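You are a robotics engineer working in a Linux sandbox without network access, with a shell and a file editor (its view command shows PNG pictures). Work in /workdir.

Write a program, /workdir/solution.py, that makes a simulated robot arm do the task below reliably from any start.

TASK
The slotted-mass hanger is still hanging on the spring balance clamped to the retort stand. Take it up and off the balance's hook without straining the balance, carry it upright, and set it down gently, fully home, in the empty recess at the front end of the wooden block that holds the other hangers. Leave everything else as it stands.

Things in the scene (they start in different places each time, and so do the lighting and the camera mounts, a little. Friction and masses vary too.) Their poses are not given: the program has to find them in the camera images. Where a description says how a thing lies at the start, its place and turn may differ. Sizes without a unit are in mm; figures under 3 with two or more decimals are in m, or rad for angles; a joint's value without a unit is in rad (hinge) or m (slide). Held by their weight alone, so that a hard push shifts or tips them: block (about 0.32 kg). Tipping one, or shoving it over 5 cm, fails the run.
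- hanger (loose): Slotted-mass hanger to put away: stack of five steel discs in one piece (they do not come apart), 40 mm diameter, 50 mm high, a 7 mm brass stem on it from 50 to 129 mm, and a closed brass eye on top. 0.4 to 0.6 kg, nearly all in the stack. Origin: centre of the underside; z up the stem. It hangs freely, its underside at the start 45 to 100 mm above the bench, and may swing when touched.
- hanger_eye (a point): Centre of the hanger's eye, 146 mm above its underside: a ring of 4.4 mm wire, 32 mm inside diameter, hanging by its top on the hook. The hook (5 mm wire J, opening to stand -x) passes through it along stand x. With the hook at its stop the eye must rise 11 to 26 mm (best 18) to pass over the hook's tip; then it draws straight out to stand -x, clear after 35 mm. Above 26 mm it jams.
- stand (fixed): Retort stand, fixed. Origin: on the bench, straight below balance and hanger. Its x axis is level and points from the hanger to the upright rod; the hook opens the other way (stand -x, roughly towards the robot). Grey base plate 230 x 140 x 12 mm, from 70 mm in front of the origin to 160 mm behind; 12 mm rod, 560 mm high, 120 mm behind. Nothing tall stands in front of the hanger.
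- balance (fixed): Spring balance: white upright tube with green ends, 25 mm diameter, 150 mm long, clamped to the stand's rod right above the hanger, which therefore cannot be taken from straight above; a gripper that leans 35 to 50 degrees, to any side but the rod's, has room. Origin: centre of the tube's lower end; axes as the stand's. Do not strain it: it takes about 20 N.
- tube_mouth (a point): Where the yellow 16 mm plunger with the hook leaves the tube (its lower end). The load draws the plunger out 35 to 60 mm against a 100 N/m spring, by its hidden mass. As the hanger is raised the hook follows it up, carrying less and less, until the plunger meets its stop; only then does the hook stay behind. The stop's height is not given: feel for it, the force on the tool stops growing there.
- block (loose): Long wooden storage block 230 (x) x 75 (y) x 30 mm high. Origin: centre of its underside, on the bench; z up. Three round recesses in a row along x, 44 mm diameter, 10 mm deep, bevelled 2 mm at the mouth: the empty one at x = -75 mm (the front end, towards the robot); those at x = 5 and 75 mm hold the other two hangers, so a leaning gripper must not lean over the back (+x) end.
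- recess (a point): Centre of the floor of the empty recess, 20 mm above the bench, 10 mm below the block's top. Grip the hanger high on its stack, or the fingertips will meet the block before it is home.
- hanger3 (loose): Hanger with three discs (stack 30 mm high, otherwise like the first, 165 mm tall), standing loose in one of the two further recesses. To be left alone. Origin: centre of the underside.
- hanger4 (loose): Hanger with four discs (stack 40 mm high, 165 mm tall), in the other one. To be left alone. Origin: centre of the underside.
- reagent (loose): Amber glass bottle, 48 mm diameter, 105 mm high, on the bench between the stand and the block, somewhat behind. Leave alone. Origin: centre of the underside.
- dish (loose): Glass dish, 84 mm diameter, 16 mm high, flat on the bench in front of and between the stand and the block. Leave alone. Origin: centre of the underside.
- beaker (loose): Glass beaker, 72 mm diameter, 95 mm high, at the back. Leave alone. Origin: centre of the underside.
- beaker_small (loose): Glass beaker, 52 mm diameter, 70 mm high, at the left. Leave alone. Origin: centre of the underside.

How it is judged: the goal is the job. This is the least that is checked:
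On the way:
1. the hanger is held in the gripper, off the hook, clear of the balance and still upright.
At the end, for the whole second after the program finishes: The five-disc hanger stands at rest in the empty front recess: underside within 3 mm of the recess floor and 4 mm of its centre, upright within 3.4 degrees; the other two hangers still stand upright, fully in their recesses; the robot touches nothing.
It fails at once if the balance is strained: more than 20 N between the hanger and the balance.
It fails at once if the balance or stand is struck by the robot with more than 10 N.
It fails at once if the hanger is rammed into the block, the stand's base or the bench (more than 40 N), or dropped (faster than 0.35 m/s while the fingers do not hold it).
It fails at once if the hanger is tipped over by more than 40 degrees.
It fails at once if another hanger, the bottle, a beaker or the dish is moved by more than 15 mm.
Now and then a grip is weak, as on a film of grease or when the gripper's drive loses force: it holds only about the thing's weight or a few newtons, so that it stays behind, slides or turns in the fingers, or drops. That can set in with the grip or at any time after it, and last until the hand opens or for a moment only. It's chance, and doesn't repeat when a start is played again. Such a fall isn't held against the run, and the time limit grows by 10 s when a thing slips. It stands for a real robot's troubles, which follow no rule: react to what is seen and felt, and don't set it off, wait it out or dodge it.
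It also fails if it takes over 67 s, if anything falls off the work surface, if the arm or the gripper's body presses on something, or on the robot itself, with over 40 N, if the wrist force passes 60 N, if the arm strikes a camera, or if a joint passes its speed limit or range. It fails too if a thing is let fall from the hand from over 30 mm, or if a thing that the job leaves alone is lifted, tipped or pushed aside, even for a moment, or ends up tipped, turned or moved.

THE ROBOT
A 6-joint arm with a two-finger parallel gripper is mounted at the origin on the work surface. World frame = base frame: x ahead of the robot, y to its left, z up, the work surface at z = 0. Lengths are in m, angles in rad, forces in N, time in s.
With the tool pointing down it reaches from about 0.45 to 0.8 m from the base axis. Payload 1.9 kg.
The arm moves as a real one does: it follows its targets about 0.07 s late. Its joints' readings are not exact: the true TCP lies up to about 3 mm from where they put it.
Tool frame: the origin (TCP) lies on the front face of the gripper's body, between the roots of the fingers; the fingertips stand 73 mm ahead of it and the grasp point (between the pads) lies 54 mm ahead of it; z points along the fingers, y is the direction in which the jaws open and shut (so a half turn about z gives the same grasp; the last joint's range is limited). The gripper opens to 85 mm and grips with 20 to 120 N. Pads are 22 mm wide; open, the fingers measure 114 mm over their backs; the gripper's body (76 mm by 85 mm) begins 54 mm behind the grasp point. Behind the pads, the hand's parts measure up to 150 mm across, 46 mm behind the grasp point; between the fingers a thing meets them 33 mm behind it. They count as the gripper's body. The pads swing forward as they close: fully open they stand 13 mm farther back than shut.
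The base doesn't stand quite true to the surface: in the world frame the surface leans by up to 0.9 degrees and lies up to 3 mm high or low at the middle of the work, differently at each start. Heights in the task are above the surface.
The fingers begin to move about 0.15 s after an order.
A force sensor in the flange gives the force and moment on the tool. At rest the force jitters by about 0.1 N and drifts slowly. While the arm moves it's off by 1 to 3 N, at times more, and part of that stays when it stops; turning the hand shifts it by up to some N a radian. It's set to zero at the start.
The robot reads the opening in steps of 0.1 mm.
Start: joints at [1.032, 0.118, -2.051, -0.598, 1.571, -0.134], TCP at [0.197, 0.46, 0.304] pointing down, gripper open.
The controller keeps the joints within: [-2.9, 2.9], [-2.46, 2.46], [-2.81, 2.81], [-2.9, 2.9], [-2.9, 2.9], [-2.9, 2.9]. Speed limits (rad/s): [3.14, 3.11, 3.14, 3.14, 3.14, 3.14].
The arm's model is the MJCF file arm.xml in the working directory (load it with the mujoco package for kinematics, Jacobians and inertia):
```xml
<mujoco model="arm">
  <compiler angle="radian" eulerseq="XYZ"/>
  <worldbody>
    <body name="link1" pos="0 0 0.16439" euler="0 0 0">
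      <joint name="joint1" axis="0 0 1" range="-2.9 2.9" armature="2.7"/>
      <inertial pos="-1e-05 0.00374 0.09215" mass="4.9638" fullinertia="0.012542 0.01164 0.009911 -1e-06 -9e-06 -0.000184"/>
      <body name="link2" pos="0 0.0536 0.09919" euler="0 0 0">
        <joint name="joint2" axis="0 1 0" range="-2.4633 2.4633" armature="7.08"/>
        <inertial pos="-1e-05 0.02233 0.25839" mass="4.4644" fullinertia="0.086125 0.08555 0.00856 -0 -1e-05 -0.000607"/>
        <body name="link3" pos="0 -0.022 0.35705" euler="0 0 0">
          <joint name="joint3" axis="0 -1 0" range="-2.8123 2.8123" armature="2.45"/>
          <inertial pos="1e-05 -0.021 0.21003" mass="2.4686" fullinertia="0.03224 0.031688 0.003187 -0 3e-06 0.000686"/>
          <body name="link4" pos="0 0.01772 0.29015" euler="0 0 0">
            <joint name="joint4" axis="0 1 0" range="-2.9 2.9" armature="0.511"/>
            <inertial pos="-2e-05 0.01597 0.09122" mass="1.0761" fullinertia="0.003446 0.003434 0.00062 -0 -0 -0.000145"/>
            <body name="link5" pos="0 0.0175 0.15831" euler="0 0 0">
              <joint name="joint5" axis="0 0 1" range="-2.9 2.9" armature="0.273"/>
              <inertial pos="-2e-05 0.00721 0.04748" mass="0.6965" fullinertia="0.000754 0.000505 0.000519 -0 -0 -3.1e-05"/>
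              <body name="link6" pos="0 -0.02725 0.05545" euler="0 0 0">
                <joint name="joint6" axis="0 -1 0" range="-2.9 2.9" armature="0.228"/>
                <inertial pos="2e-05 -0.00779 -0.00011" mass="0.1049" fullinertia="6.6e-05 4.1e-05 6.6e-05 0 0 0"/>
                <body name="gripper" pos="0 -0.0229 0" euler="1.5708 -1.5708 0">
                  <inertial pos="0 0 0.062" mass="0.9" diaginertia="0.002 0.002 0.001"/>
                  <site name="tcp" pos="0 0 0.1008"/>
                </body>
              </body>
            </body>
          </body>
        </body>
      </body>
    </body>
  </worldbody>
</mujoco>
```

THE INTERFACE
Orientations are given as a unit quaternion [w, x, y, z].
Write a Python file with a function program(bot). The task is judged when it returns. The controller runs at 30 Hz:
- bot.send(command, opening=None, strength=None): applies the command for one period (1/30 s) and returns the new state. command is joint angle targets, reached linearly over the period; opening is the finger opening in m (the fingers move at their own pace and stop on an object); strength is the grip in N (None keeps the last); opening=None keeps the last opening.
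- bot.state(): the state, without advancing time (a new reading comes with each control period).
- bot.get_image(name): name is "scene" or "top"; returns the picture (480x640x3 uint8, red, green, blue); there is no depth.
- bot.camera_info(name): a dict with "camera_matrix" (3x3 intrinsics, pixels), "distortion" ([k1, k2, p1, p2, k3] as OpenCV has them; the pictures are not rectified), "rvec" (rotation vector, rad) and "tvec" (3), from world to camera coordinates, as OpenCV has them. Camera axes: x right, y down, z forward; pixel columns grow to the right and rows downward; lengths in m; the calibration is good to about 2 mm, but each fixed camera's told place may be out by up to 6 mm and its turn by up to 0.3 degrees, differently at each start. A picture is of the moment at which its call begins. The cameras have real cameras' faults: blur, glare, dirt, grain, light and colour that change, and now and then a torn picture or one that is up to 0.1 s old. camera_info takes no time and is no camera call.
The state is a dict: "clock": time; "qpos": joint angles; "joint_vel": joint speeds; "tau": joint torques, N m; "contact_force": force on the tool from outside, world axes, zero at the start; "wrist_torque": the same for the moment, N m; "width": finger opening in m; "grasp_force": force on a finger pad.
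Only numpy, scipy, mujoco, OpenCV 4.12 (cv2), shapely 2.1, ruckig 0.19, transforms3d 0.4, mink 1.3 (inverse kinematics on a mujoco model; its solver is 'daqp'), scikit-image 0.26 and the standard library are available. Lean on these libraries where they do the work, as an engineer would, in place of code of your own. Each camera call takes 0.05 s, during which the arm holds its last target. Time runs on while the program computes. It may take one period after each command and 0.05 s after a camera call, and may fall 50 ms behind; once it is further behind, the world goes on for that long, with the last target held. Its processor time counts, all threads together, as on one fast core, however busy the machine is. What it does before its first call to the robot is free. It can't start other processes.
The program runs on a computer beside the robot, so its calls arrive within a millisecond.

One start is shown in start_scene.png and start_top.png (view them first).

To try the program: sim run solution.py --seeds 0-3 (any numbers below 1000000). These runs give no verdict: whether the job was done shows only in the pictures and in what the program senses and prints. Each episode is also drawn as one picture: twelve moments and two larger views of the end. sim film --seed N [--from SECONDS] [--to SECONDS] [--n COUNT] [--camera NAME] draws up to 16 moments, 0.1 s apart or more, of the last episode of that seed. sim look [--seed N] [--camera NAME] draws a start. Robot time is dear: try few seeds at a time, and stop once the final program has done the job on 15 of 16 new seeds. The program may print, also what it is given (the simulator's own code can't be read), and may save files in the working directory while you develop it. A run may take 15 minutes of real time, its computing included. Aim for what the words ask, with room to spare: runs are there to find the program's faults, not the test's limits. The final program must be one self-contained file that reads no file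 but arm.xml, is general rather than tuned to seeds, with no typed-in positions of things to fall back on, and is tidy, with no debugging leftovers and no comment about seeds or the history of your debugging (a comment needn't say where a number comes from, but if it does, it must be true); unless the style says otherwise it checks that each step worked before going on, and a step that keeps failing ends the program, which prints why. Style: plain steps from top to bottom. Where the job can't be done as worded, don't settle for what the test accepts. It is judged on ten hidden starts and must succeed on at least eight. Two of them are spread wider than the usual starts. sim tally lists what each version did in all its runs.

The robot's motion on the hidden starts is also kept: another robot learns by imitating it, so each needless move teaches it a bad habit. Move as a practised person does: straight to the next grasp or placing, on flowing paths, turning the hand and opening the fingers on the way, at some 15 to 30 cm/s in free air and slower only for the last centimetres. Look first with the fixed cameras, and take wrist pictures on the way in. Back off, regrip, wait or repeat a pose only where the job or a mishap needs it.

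View /workdir/start_scene.png

View /workdir/start_top.png

```bash
cd /workdir; ls -la; sim --help; sim run --help; sim look --help; sim film --help; nproc; python -V
```

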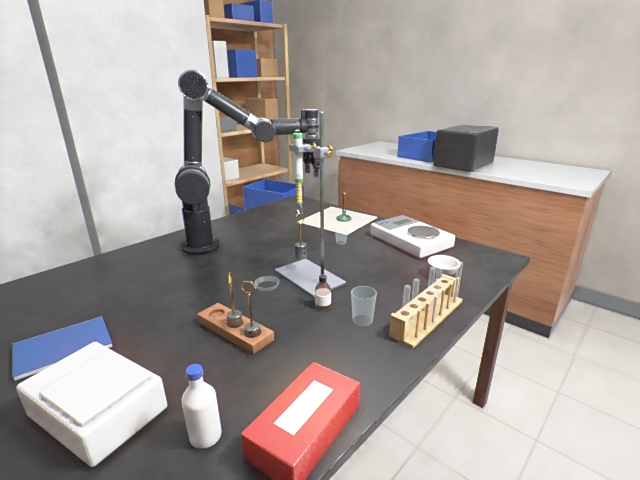

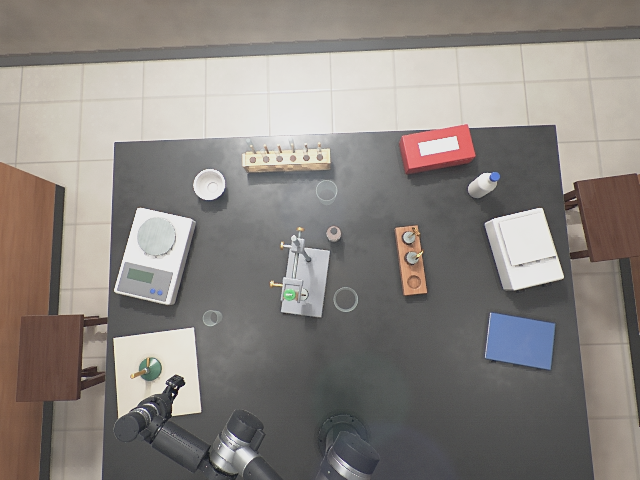

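```text
total 748
drwxr-xr-x  3 agent agent   4096 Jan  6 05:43 .
drwxr-xr-x 23 root  root    4096 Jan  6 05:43 ..
-rw-r--r--  1 agent agent   2075 Jan  1  1970 arm.xml
drwxr-xr-x  2 agent agent   4096 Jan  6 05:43 pics
-rw-r--r--  1 agent agent 368032 Jan  1  1970 start_scene.png
-rw-r--r--  1 agent agent 379840 Jan  1  1970 start_top.png
usage: sim [-h] {run,look,film,tally} ...

positional arguments:
  {run,look,film,tally}

options:
  -h, --help            show this help message and exit
usage: sim run [-h] [--seeds SEEDS] [--film] program

positional arguments:
  program

options:
  -h, --help     show this help message and exit
  --seeds SEEDS
  --film
usage: sim look [-h] [--seed SEED] [--camera CAMERA]

options:
  -h, --help       show this help message and exit
  --seed SEED
  --camera CAMERA
usage: sim film [-h] [--seed SEED] [--from START] [--to STOP] [--n N]
                [--camera CAMERA]

options:
  -h, --help       show this help message and exit
  --seed SEED
  --from START
  --to STOP
  --n N
  --camera CAMERA
4
Python 3.13.15
```

```bash
cd /workdir; mkdir -p data; cat > grab.py <<'E'
import numpy as np, pickle, time, os, glob
def program(bot):
    d={'info':{n:bot.camera_info(n) for n in('scene','top')},'scene':[],'top':[], 'state':bot.state()}
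    for i in range(4):
        for n in ('scene','top'):
            d[n].append(bot.get_image(n))
    key='%d'%(abs(d['info']['top']['tvec'][0])*1e7)
    print(key, d['info'], bot.state(), os.getcwd())
    pickle.dump(d,open('data/g%s.pkl'%key,'wb'))
E
time sim run grab.py --seeds 0-7; ls data pics
```

```text
seed 0: ran (1.7 s)
  peaks (forces smoothed over 0.04 s; joint_speed as a share of its limit): {'wrist_N': 0.02, 'joint_speed': 0.0}
  printed:
    238444 {'scene': {'camera_matrix': array([[392.41,   0.  , 322.59],
           [  0.  , 391.91, 239.52],
           [  0.  ,   0.  ,   1.  ]]), 'distortion': array([-5.412e-02,  6.110e-02, -9.800e-04, -9.000e-05, -2.060e-02]), 'rvec': array([ 1.86151002,  0.74296913, -0.48122005]), 'tvec': array([-0.47981226,  0.03046765,  1.60968632])}, 'top': {'camera_matrix': array([[410.05333333,   0.        , 319.5       ],
           [  0.        , 410.05333333, 239.5       ],
           [  0.        ,   0.        ,   1.        ]]), 'distortion': array([0., 0., 0., 0., 0.]), 'rvec': array([ 2.13267843, -2.14942295,  0.15342464]), 'tvec': array([0.02384446, 0.66093555, 1.33046596])}} {'clock': 0.4, 'qpos': array([ 1.03201259,  0.11820144, -2.0513809 , -0.59756097,  1.57078778,
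           -0.13398705]), 'joint_vel': array([-7.38535454e-05, -6.42795024e-04,  1.45141368e-04,  6.56683518e-04,
           -4.64625469e-04, -4.84231161e-04]), 'tau': array([-6.46190641e-02, -1.88987838e+01,  1.96205275e+01, -4.38650665e+00,
            1.44037814e-02,  2.19091805e-03]), 'contact_force': array([0.07379826, 0.09088038, 0.09034135]), 'wrist_torque': array([-0.00651542,  0.00377227, -0.0012096 ]), 'grasp_force': 0.0, 'width': 0.085344} /workdir
seed 1: ran (1.7 s)
  peaks (forces smoothed over 0.04 s; joint_speed as a share of its limit): {'wrist_N': 0.02, 'joint_speed': 0.0}
  printed:
    481151 {'scene': {'camera_matrix': array([[392.41,   0.  , 322.59],
           [  0.  , 391.91, 239.52],
           [  0.  ,   0.  ,   1.  ]]), 'distortion': array([-5.412e-02,  6.110e-02, -9.800e-04, -9.000e-05, -2.060e-02]), 'rvec': array([ 1.83630077,  0.71262521, -0.49107224]), 'tvec': array([-0.49054655,  0.04576534,  1.60492972])}, 'top': {'camera_matrix': array([[410.05333333,   0.        , 319.5       ],
           [  0.        , 410.05333333, 239.5       ],
           [  0.        ,   0.        ,   1.        ]]), 'distortion': array([0., 0., 0., 0., 0.]), 'rvec': array([ 2.12345678, -2.1668296 ,  0.15436508]), 'tvec': array([0.0481151 , 0.65796306, 1.35350598])}} {'clock': 0.4, 'qpos': array([ 1.03200627,  0.11821183, -2.05138345, -0.59755028,  1.57079681,
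           -0.13401715]), 'joint_vel': array([ 2.38020870e-04,  3.62412804e-04, -4.35508192e-04, -1.50923811e-04,
            9.43293153e-04, -8.61461448e-05]), 'tau': array([-2.47385221e-01, -2.78008941e+01,  1.52144190e+01, -4.40517451e+00,
            2.76205694e-03,  1.27986707e-02]), 'contact_force': array([ 0.23426987,  0.04821831, -0.07108213]), 'wrist_torque': array([ 0.00398697,  0.00560234, -0.00518581]), 'grasp_force': 0.0, 'width': 0.085344} /workdir
seed 2: ran (1.7 s)
  peaks (forces smoothed over 0.04 s; joint_speed as a share of its limit): {'wrist_N': 0.02, 'joint_speed': 0.0}
  printed:
    70147 {'scene': {'camera_matrix': array([[392.41,   0.  , 322.59],
           [  0.  , 391.91, 239.52],
           [  0.  ,   0.  ,   1.  ]]), 'distortion': array([-5.412e-02,  6.110e-02, -9.800e-04, -9.000e-05, -2.060e-02]), 'rvec': array([ 1.86449851,  0.73678917, -0.50815018]), 'tvec': array([-0.47023169,  0.0248288 ,  1.61817324])}, 'top': {'camera_matrix': array([[410.05333333,   0.        , 319.5       ],
           [  0.        , 410.05333333, 239.5       ],
           [  0.        ,   0.        ,   1.        ]]), 'distortion': array([0., 0., 0., 0., 0.]), 'rvec': array([ 2.1632276 , -2.12971567,  0.18320748]), 'tvec': array([0.00701477, 0.66421583, 1.35027867])}} {'clock': 0.4, 'qpos': array([ 1.0319941 ,  0.11820602, -2.05139007, -0.59757423,  1.57080766,
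           -0.13399707]), 'joint_vel': array([ 4.29944262e-04,  6.91258907e-05, -1.19328901e-03,  2.09679587e-04,
            3.64479237e-04, -1.50428048e-04]), 'tau': array([-2.07639034e-02, -1.89577736e+01,  1.50922428e+01, -4.37853549e+00,
           -8.55423709e-03, -1.43463406e-03]), 'contact_force': array([ 0.19801024, -0.14582875,  0.10220508]), 'wrist_torque': array([ 0.00674434, -0.00115451,  0.01147029]), 'grasp_force': 0.0, 'width': 0.085344} /workdir
seed 3: ran (1.7 s)
  peaks (forces smoothed over 0.04 s; joint_speed as a share of its limit): {'wrist_N': 0.02, 'joint_speed': 0.0}
  printed:
    319839 {'scene': {'camera_matrix': array([[392.41,   0.  , 322.59],
           [  0.  , 391.91, 239.52],
           [  0.  ,   0.  ,   1.  ]]), 'distortion': array([-5.412e-02,  6.110e-02, -9.800e-04, -9.000e-05, -2.060e-02]), 'rvec': array([ 1.87082697,  0.75322646, -0.48126878]), 'tvec': array([-0.47290538,  0.00226607,  1.62076396])}, 'top': {'camera_matrix': array([[410.05333333,   0.        , 319.5       ],
           [  0.        , 410.05333333, 239.5       ],
           [  0.        ,   0.        ,   1.        ]]), 'distortion': array([0., 0., 0., 0., 0.]), 'rvec': array([ 2.16743387, -2.11888689,  0.13726461]), 'tvec': array([0.03198399, 0.63745683, 1.35777439])}} {'clock': 0.4, 'qpos': array([ 1.03199977,  0.11822357, -2.0513676 , -0.59757122,  1.57079621,
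           -0.13400852]), 'joint_vel': array([ 4.84292222e-05, -7.24686539e-04,  5.38119969e-05,  8.51644735e-04,
            1.07551080e-03, -4.30989536e-04]), 'tau': array([ 2.65618086e-01, -1.90054876e+01,  1.50577127e+01, -4.39399624e+00,
            2.57557416e-02,  8.16008824e-03]), 'contact_force': array([-0.05303877, -0.15465995,  0.02582643]), 'wrist_torque': array([ 0.00339168,  0.00258389, -0.00658624]), 'grasp_force': 0.0, 'width': 0.085344} /workdir
seed 4: ran (1.7 s)
  peaks (forces smoothed over 0.04 s; joint_speed as a share of its limit): {'wrist_N': 0.02, 'joint_speed': 0.0}
  printed:
    336516 {'scene': {'camera_matrix': array([[392.41,   0.  , 322.59],
           [  0.  , 391.91, 239.52],
           [  0.  ,   0.  ,   1.  ]]), 'distortion': array([-5.412e-02,  6.110e-02, -9.800e-04, -9.000e-05, -2.060e-02]), 'rvec': array([ 1.84829104,  0.7339197 , -0.52296084]), 'tvec': array([-0.47149125,  0.06361023,  1.61455712])}, 'top': {'camera_matrix': array([[410.05333333,   0.        , 319.5       ],
           [  0.        , 410.05333333, 239.5       ],
           [  0.        ,   0.        ,   1.        ]]), 'distortion': array([0., 0., 0., 0., 0.]), 'rvec': array([ 2.14959837, -2.12606937,  0.14953495]), 'tvec': array([0.03365162, 0.66341692, 1.35593644])}} {'clock': 0.4, 'qpos': array([ 1.0319995 ,  0.11821782, -2.0513838 , -0.59757202,  1.57079634,
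           -0.13398587]), 'joint_vel': array([ 0.00057611,  0.00072338,  0.00049249, -0.00041342, -0.00051598,
            0.00038814]), 'tau': array([-1.56038569e-01, -1.85960957e+01,  1.97358957e+01, -4.39266863e+00,
           -1.17190759e-03,  7.69038019e-03]), 'contact_force': array([ 0.06319798, -0.06434877,  0.10425329]), 'wrist_torque': array([-0.00244037,  0.00314169, -0.0008727 ]), 'grasp_force': 0.0, 'width': 0.085344} /workdir
seed 5: ran (1.7 s)
  peaks (forces smoothed over 0.04 s; joint_speed as a share of its limit): {'wrist_N': 0.02, 'joint_speed': 0.0}
  printed:
    301509 {'scene': {'camera_matrix': array([[392.41,   0.  , 322.59],
           [  0.  , 391.91, 239.52],
           [  0.  ,   0.  ,   1.  ]]), 'distortion': array([-5.412e-02,  6.110e-02, -9.800e-04, -9.000e-05, -2.060e-02]), 'rvec': array([ 1.83629989,  0.74235653, -0.46582495]), 'tvec': array([-0.49278038,  0.03026211,  1.60947525])}, 'top': {'camera_matrix': array([[410.05333333,   0.        , 319.5       ],
           [  0.        , 410.05333333, 239.5       ],
           [  0.        ,   0.        ,   1.        ]]), 'distortion': array([0., 0., 0., 0., 0.]), 'rvec': array([ 2.13077662, -2.16492007,  0.16036534]), 'tvec': array([0.03015092, 0.64901563, 1.3431579 ])}} {'clock': 0.4, 'qpos': array([ 1.03201312,  0.11821801, -2.05138606, -0.59756934,  1.57077879,
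           -0.13399629]), 'joint_vel': array([-4.95605051e-05,  3.30563068e-04,  1.86443661e-04, -4.48859758e-04,
            6.60403189e-04,  6.35479775e-04]), 'tau': array([-6.34182265e-02, -2.83891859e+01,  1.50818335e+01, -4.37111982e+00,
           -1.47571331e-03,  4.81853903e-03]), 'contact_force': array([ 0.10702077, -0.01613755,  0.00300209]), 'wrist_torque': array([-0.01016134, -0.00499535, -0.00864875]), 'grasp_force': 0.0, 'width': 0.085344} /workdir
seed 6: ran (1.7 s)
  peaks (forces smoothed over 0.04 s; joint_speed as a share of its limit): {'wrist_N': 0.03, 'joint_speed': 0.0}
  printed:
    84268 {'scene': {'camera_matrix': array([[392.41,   0.  , 322.59],
           [  0.  , 391.91, 239.52],
           [  0.  ,   0.  ,   1.  ]]), 'distortion': array([-5.412e-02,  6.110e-02, -9.800e-04, -9.000e-05, -2.060e-02]), 'rvec': array([ 1.85511701,  0.72702018, -0.49055648]), 'tvec': array([-0.48687934,  0.04342354,  1.61089299])}, 'top': {'camera_matrix': array([[410.05333333,   0.        , 319.5       ],
           [  0.        , 410.05333333, 239.5       ],
           [  0.        ,   0.        ,   1.        ]]), 'distortion': array([0., 0., 0., 0., 0.]), 'rvec': array([ 2.17116257, -2.14371769,  0.13340382]), 'tvec': array([0.00842688, 0.66327545, 1.35845775])}} {'clock': 0.4, 'qpos': array([ 1.0319967 ,  0.11819606, -2.0513955 , -0.59755488,  1.57078835,
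           -0.13400601]), 'joint_vel': array([-2.95715800e-05,  3.57852412e-04, -7.72728698e-04,  6.23793140e-05,
           -4.39843114e-04, -1.01541896e-03]), 'tau': array([-2.10602836e-01, -1.86692111e+01,  1.51824339e+01, -4.38307723e+00,
           -6.48321371e-03,  2.17128478e-03]), 'contact_force': array([0.18609784, 0.0509728 , 0.0402115 ]), 'wrist_torque': array([-0.00371243,  0.0126499 ,  0.0084956 ]), 'grasp_force': 0.0, 'width': 0.085344} /workdir
seed 7: ran (1.7 s)
  peaks (forces smoothed over 0.04 s; joint_speed as a share of its limit): {'wrist_N': 0.01, 'joint_speed': 0.0}
  printed:
    268917 {'scene': {'camera_matrix': array([[392.41,   0.  , 322.59],
           [  0.  , 391.91, 239.52],
           [  0.  ,   0.  ,   1.  ]]), 'distortion': array([-5.412e-02,  6.110e-02, -9.800e-04, -9.000e-05, -2.060e-02]), 'rvec': array([ 1.85367967,  0.69741963, -0.49346856]), 'tvec': array([-0.4813671 ,  0.0459888 ,  1.59390675])}, 'top': {'camera_matrix': array([[410.05333333,   0.        , 319.5       ],
           [  0.        , 410.05333333, 239.5       ],
           [  0.        ,   0.        ,   1.        ]]), 'distortion': array([0., 0., 0., 0., 0.]), 'rvec': array([ 2.15070997, -2.09184345,  0.15240718]), 'tvec': array([0.02689176, 0.65747899, 1.32424572])}} {'clock': 0.4, 'qpos': array([ 1.03199347,  0.11821019, -2.05138541, -0.59756164,  1.57080331,
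           -0.13399901]), 'joint_vel': array([-6.04689755e-05,  3.56272567e-04,  4.68094614e-05, -3.17120126e-05,
            5.57918301e-04,  8.24545268e-06]), 'tau': array([ 7.69411008e-02, -2.84671976e+01,  1.50555492e+01, -4.35811633e+00,
            1.50721040e-02,  6.29828721e-03]), 'contact_force': array([ 0.15046347, -0.09625388, -0.16975304]), 'wrist_torque': array([-0.00436792, -0.00085019,  0.00457447]), 'grasp_force': 0.0, 'width': 0.085344} /workdir
8 run
data:
g238444.pkl
g268917.pkl
g301509.pkl
g319839.pkl
g336516.pkl
g481151.pkl
g70147.pkl
g84268.pkl

pics:

real	0m13.623s
user	0m0.024s
sys	0m0.004s
```

```bash
cd /workdir; i=0; for k in 238444 481151 70147 319839 336516 301509 84268 268917; do mv data/g$k.pkl data/s$i.pkl; i=$((i+1)); done
cat > v.py <<'E'
import pickle,cv2,numpy as np
for n,(x0,y0,x1,y1) in dict(scene=(170,90,400,370),top=(240,190,470,350)).items():
  T=[]
  for s in range(8):
    d=pickle.load(open(f'data/s{s}.pkl','rb'))
    im=np.mean(d[n],0).astype(np.uint8)[y0:y1,x0:x1,::-1]
    T.append(cv2.resize(im,None,fx=3,fy=3,interpolation=cv2.INTER_CUBIC))
  for k in (0,1):
    t=T[4*k:4*k+4]
    cv2.imwrite(f'pics/{n}{k}.png',np.vstack([np.hstack(t[:2]),np.hstack(t[2:])]))
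  R=cv2.Rodrigues(d['info'][n]['rvec'])[0]; print(-R.T@d['info'][n]['tvec'])
E
python v.py
```

View /workdir/pics/scene0.png

View /workdir/pics/top0.png

View /workdir/pics/scene1.png

View /workdir/pics/top1.png

```text
[ 1.34204408 -0.76522112  0.62267353]
[0.42493924 0.00673988 1.41633673]
```

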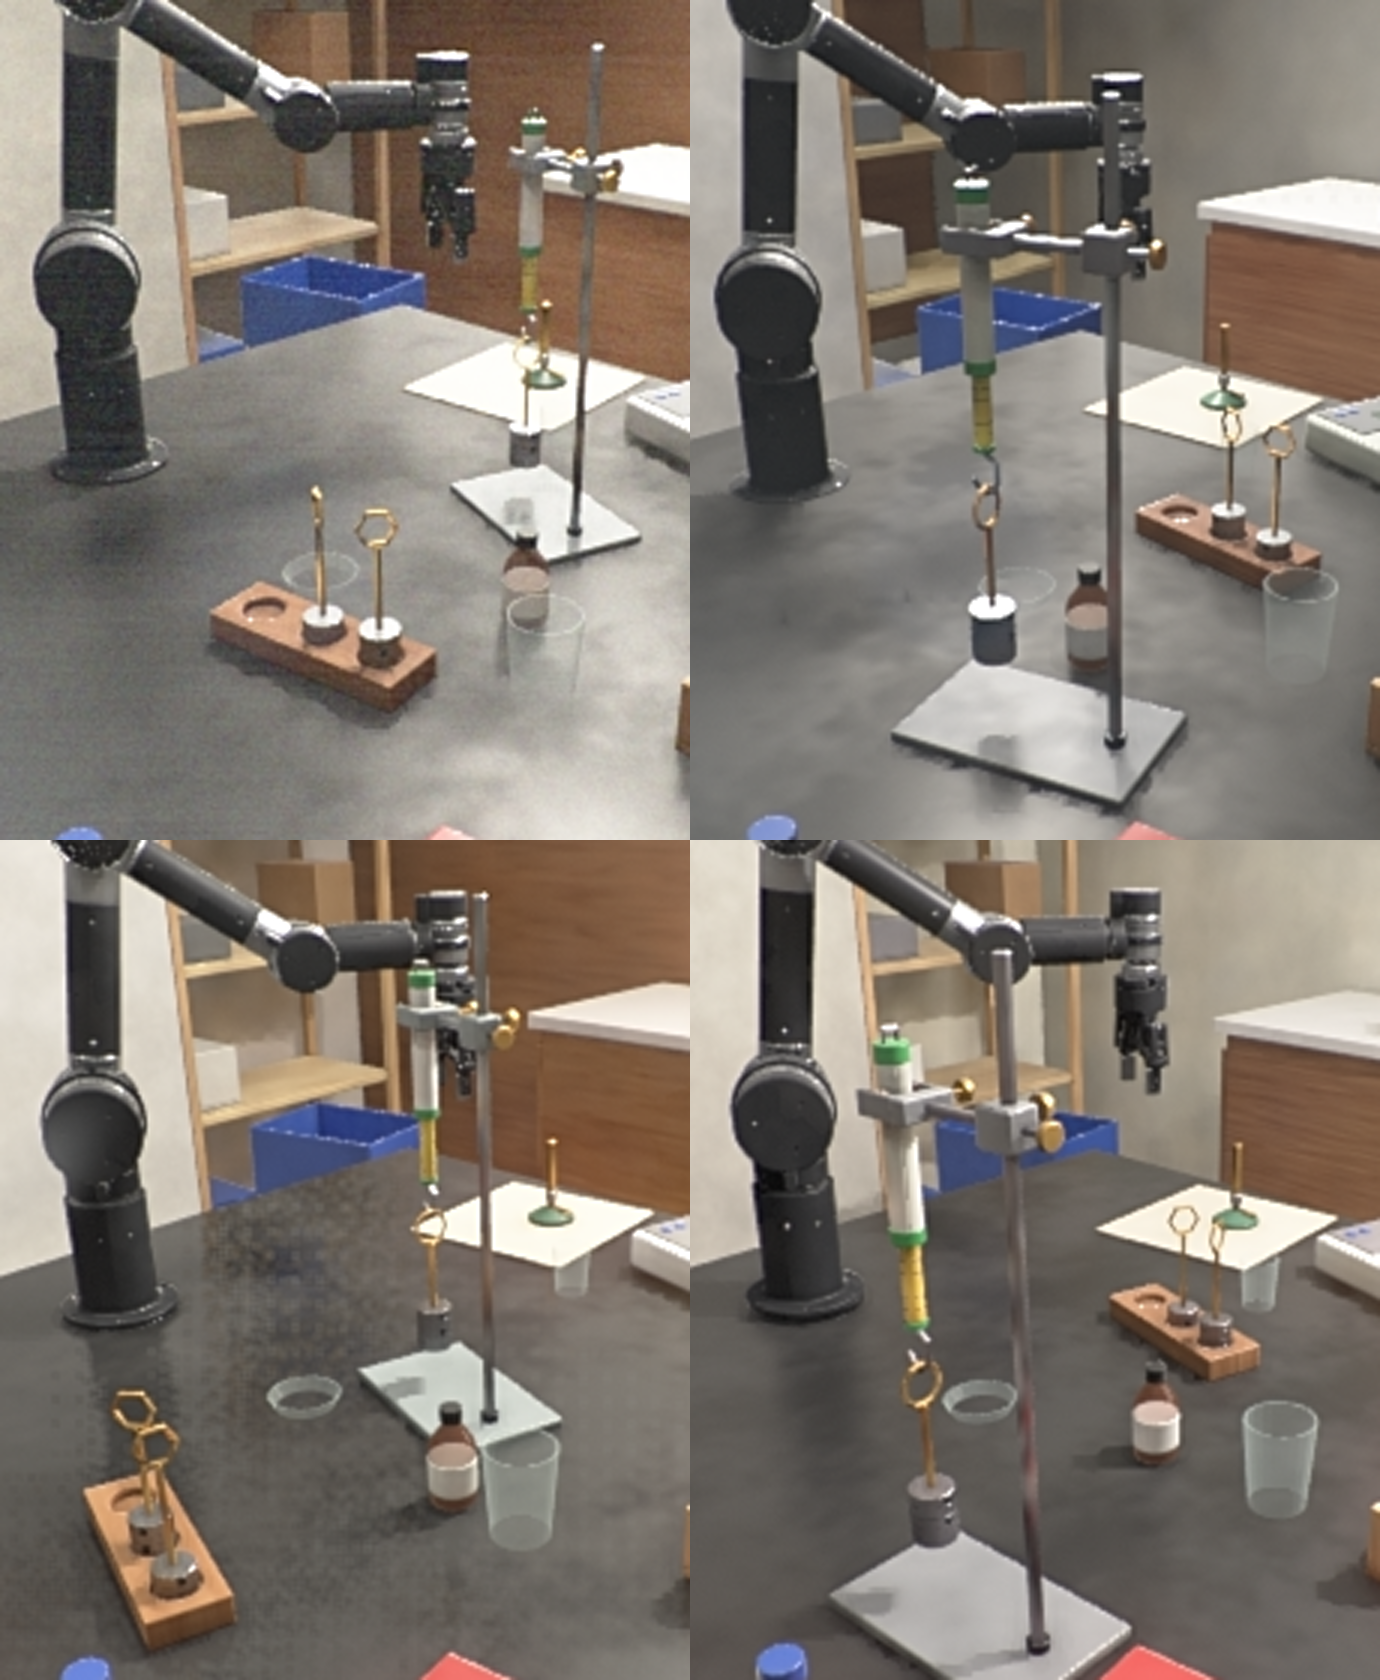

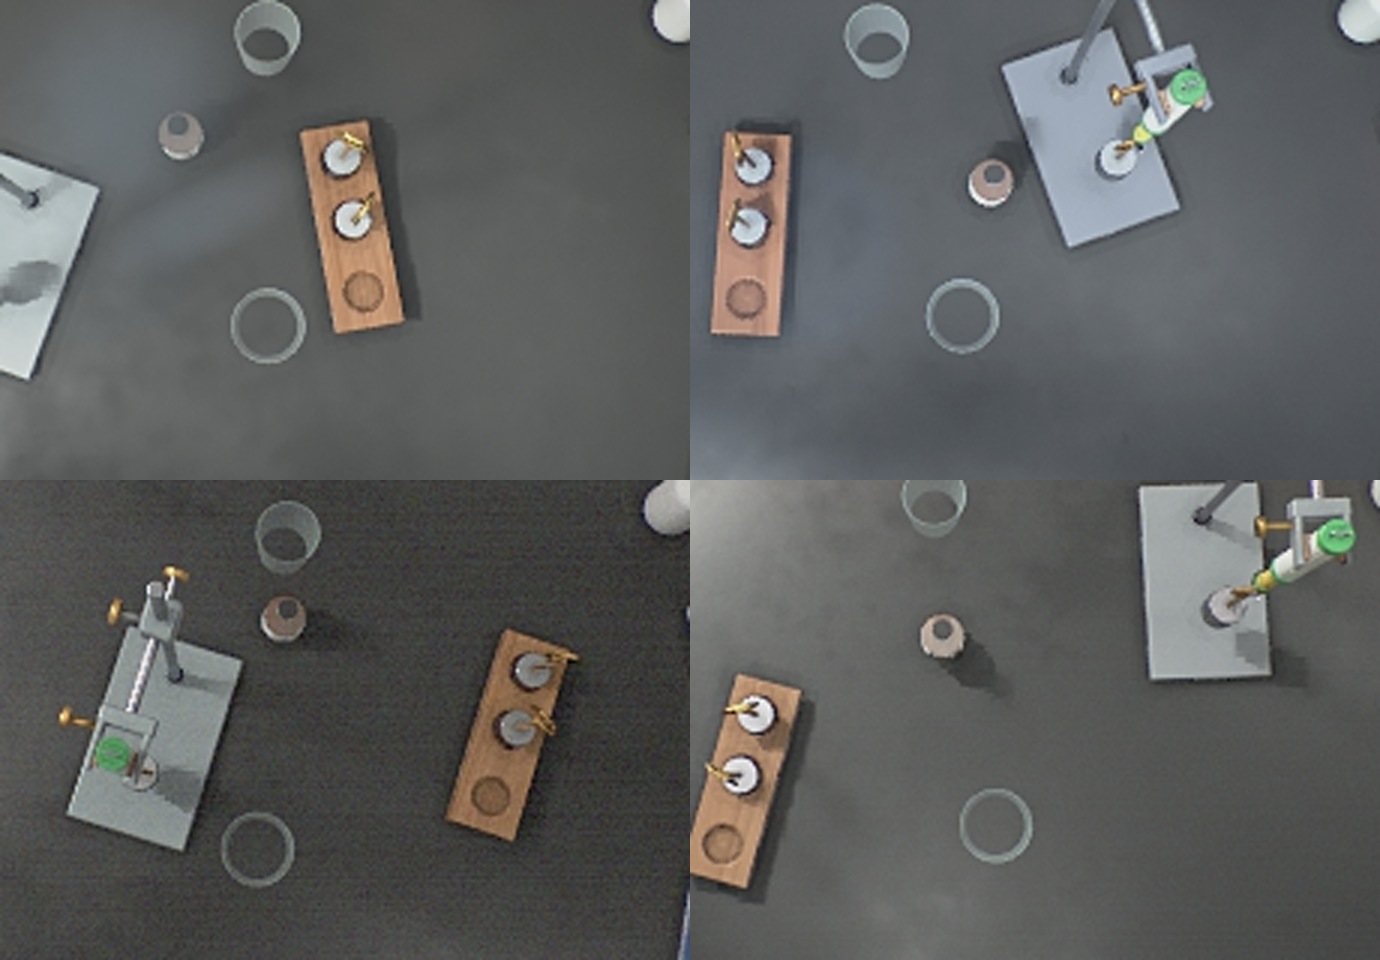

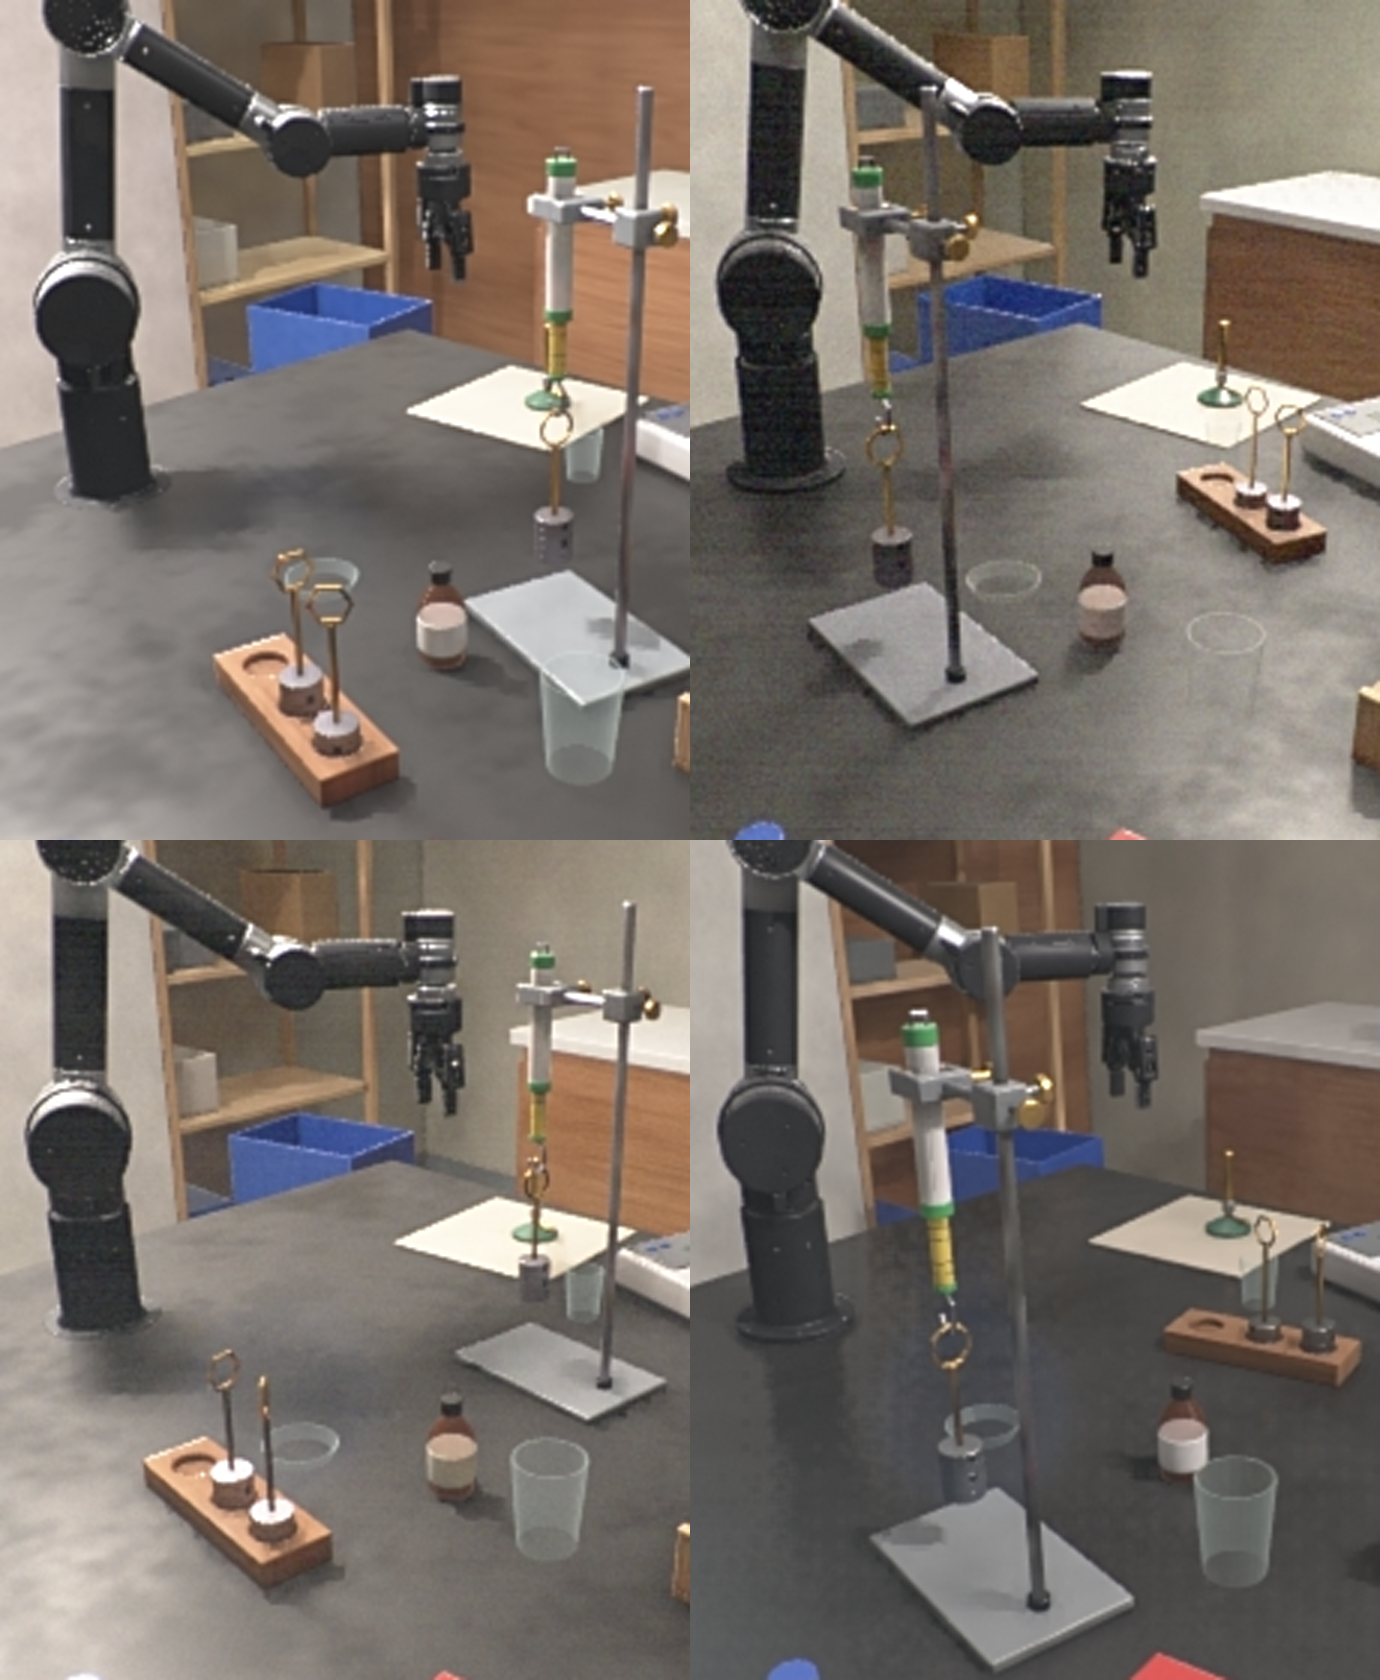

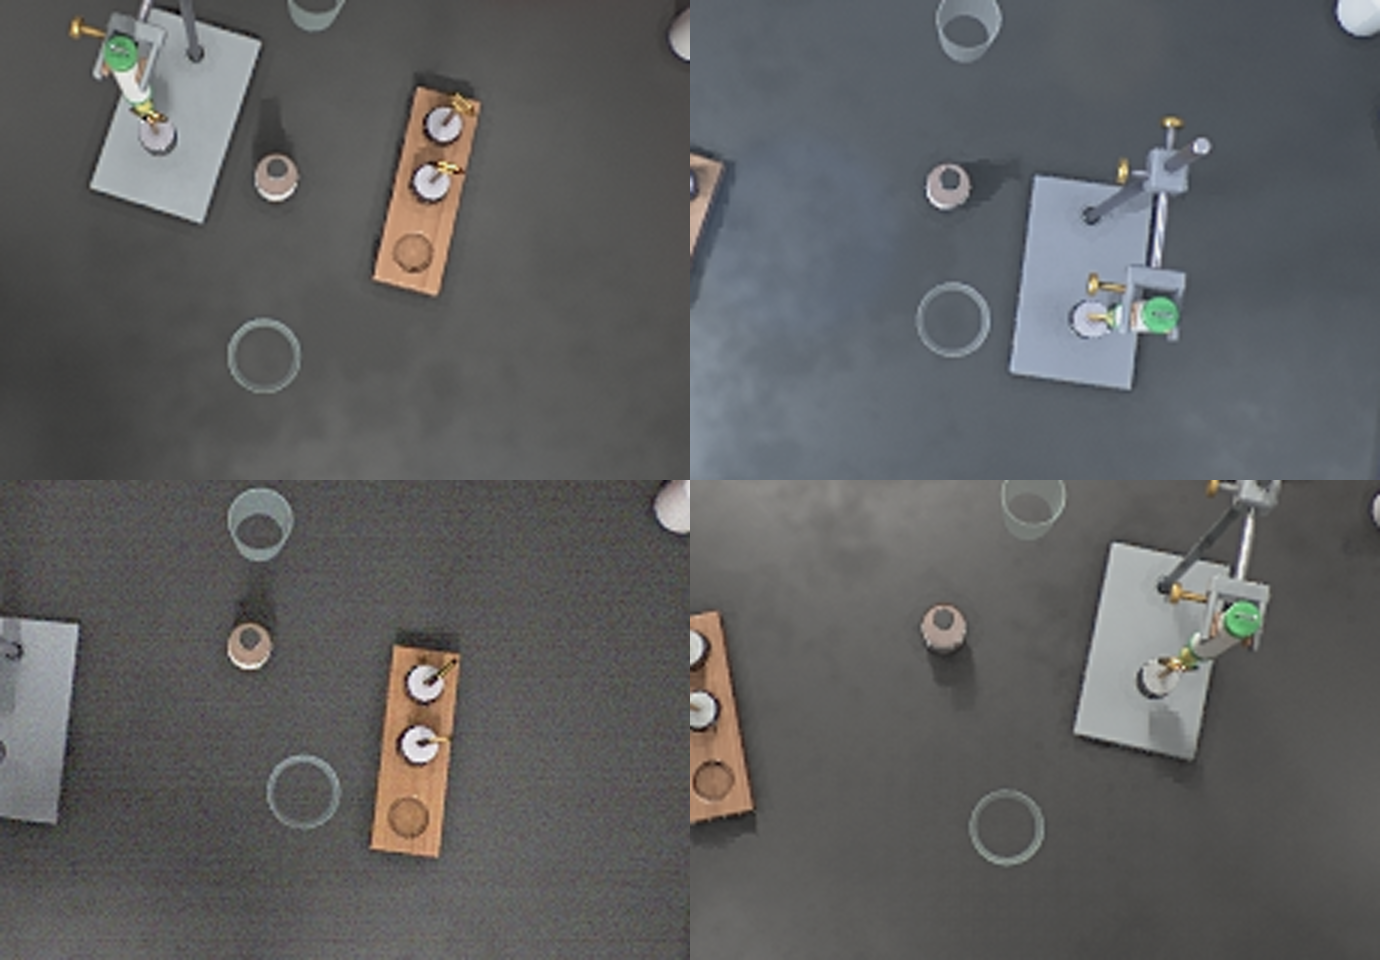

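```bash
cd /workdir; sim look --seed 3 --camera foo; sim look --seed 3; ls -la . pics; cat > v.py <<'E'
import pickle,cv2,numpy as np
T=[]
for s,(cx,cy) in {1:(268,235),3:(245,245),4:(355,215),5:(235,220),7:(255,245),6:(348,200)}.items():
    d=pickle.load(open(f'data/s{s}.pkl','rb'))
    im=np.mean(d['scene'],0).astype(np.uint8)[cy-65:cy+85,cx-18:cx+18,::-1]
    T.append(cv2.resize(im,None,fx=8,fy=8,interpolation=cv2.INTER_CUBIC))
cv2.imwrite('pics/z.png',np.hstack(T))
E
python v.py
```

View /workdir/pics/z.png

```text
picture: /workdir/pics/look_2.png
.:
total 760
drwxr-xr-x  4 agent agent   4096 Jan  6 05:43 .
drwxr-xr-x 23 root  root    4096 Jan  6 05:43 ..
-rw-r--r--  1 agent agent   2075 Jan  1  1970 arm.xml
drwxr-xr-x  2 agent agent   4096 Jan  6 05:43 data
-rw-r--r--  1 agent agent    416 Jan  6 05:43 grab.py
drwxr-xr-x  2 agent agent   4096 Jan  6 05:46 pics
-rw-r--r--  1 agent agent 368032 Jan  1  1970 start_scene.png
-rw-r--r--  1 agent agent 379840 Jan  1  1970 start_top.png
-rw-r--r--  1 agent agent    517 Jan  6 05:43 v.py

pics:
total 7720
drwxr-xr-x 2 agent agent    4096 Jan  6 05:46 .
drwxr-xr-x 4 agent agent    4096 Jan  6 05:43 ..
-rw-r--r-- 1 agent agent  378737 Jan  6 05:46 look_2.png
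-rw-r--r-- 1 agent agent 2487208 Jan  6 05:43 scene0.png
-rw-r--r-- 1 agent agent 2487202 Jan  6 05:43 scene1.png
-rw-r--r-- 1 agent agent 1278627 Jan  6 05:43 top0.png
-rw-r--r-- 1 agent agent 1251716 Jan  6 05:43 top1.png
refused: cameras: scene, top
```

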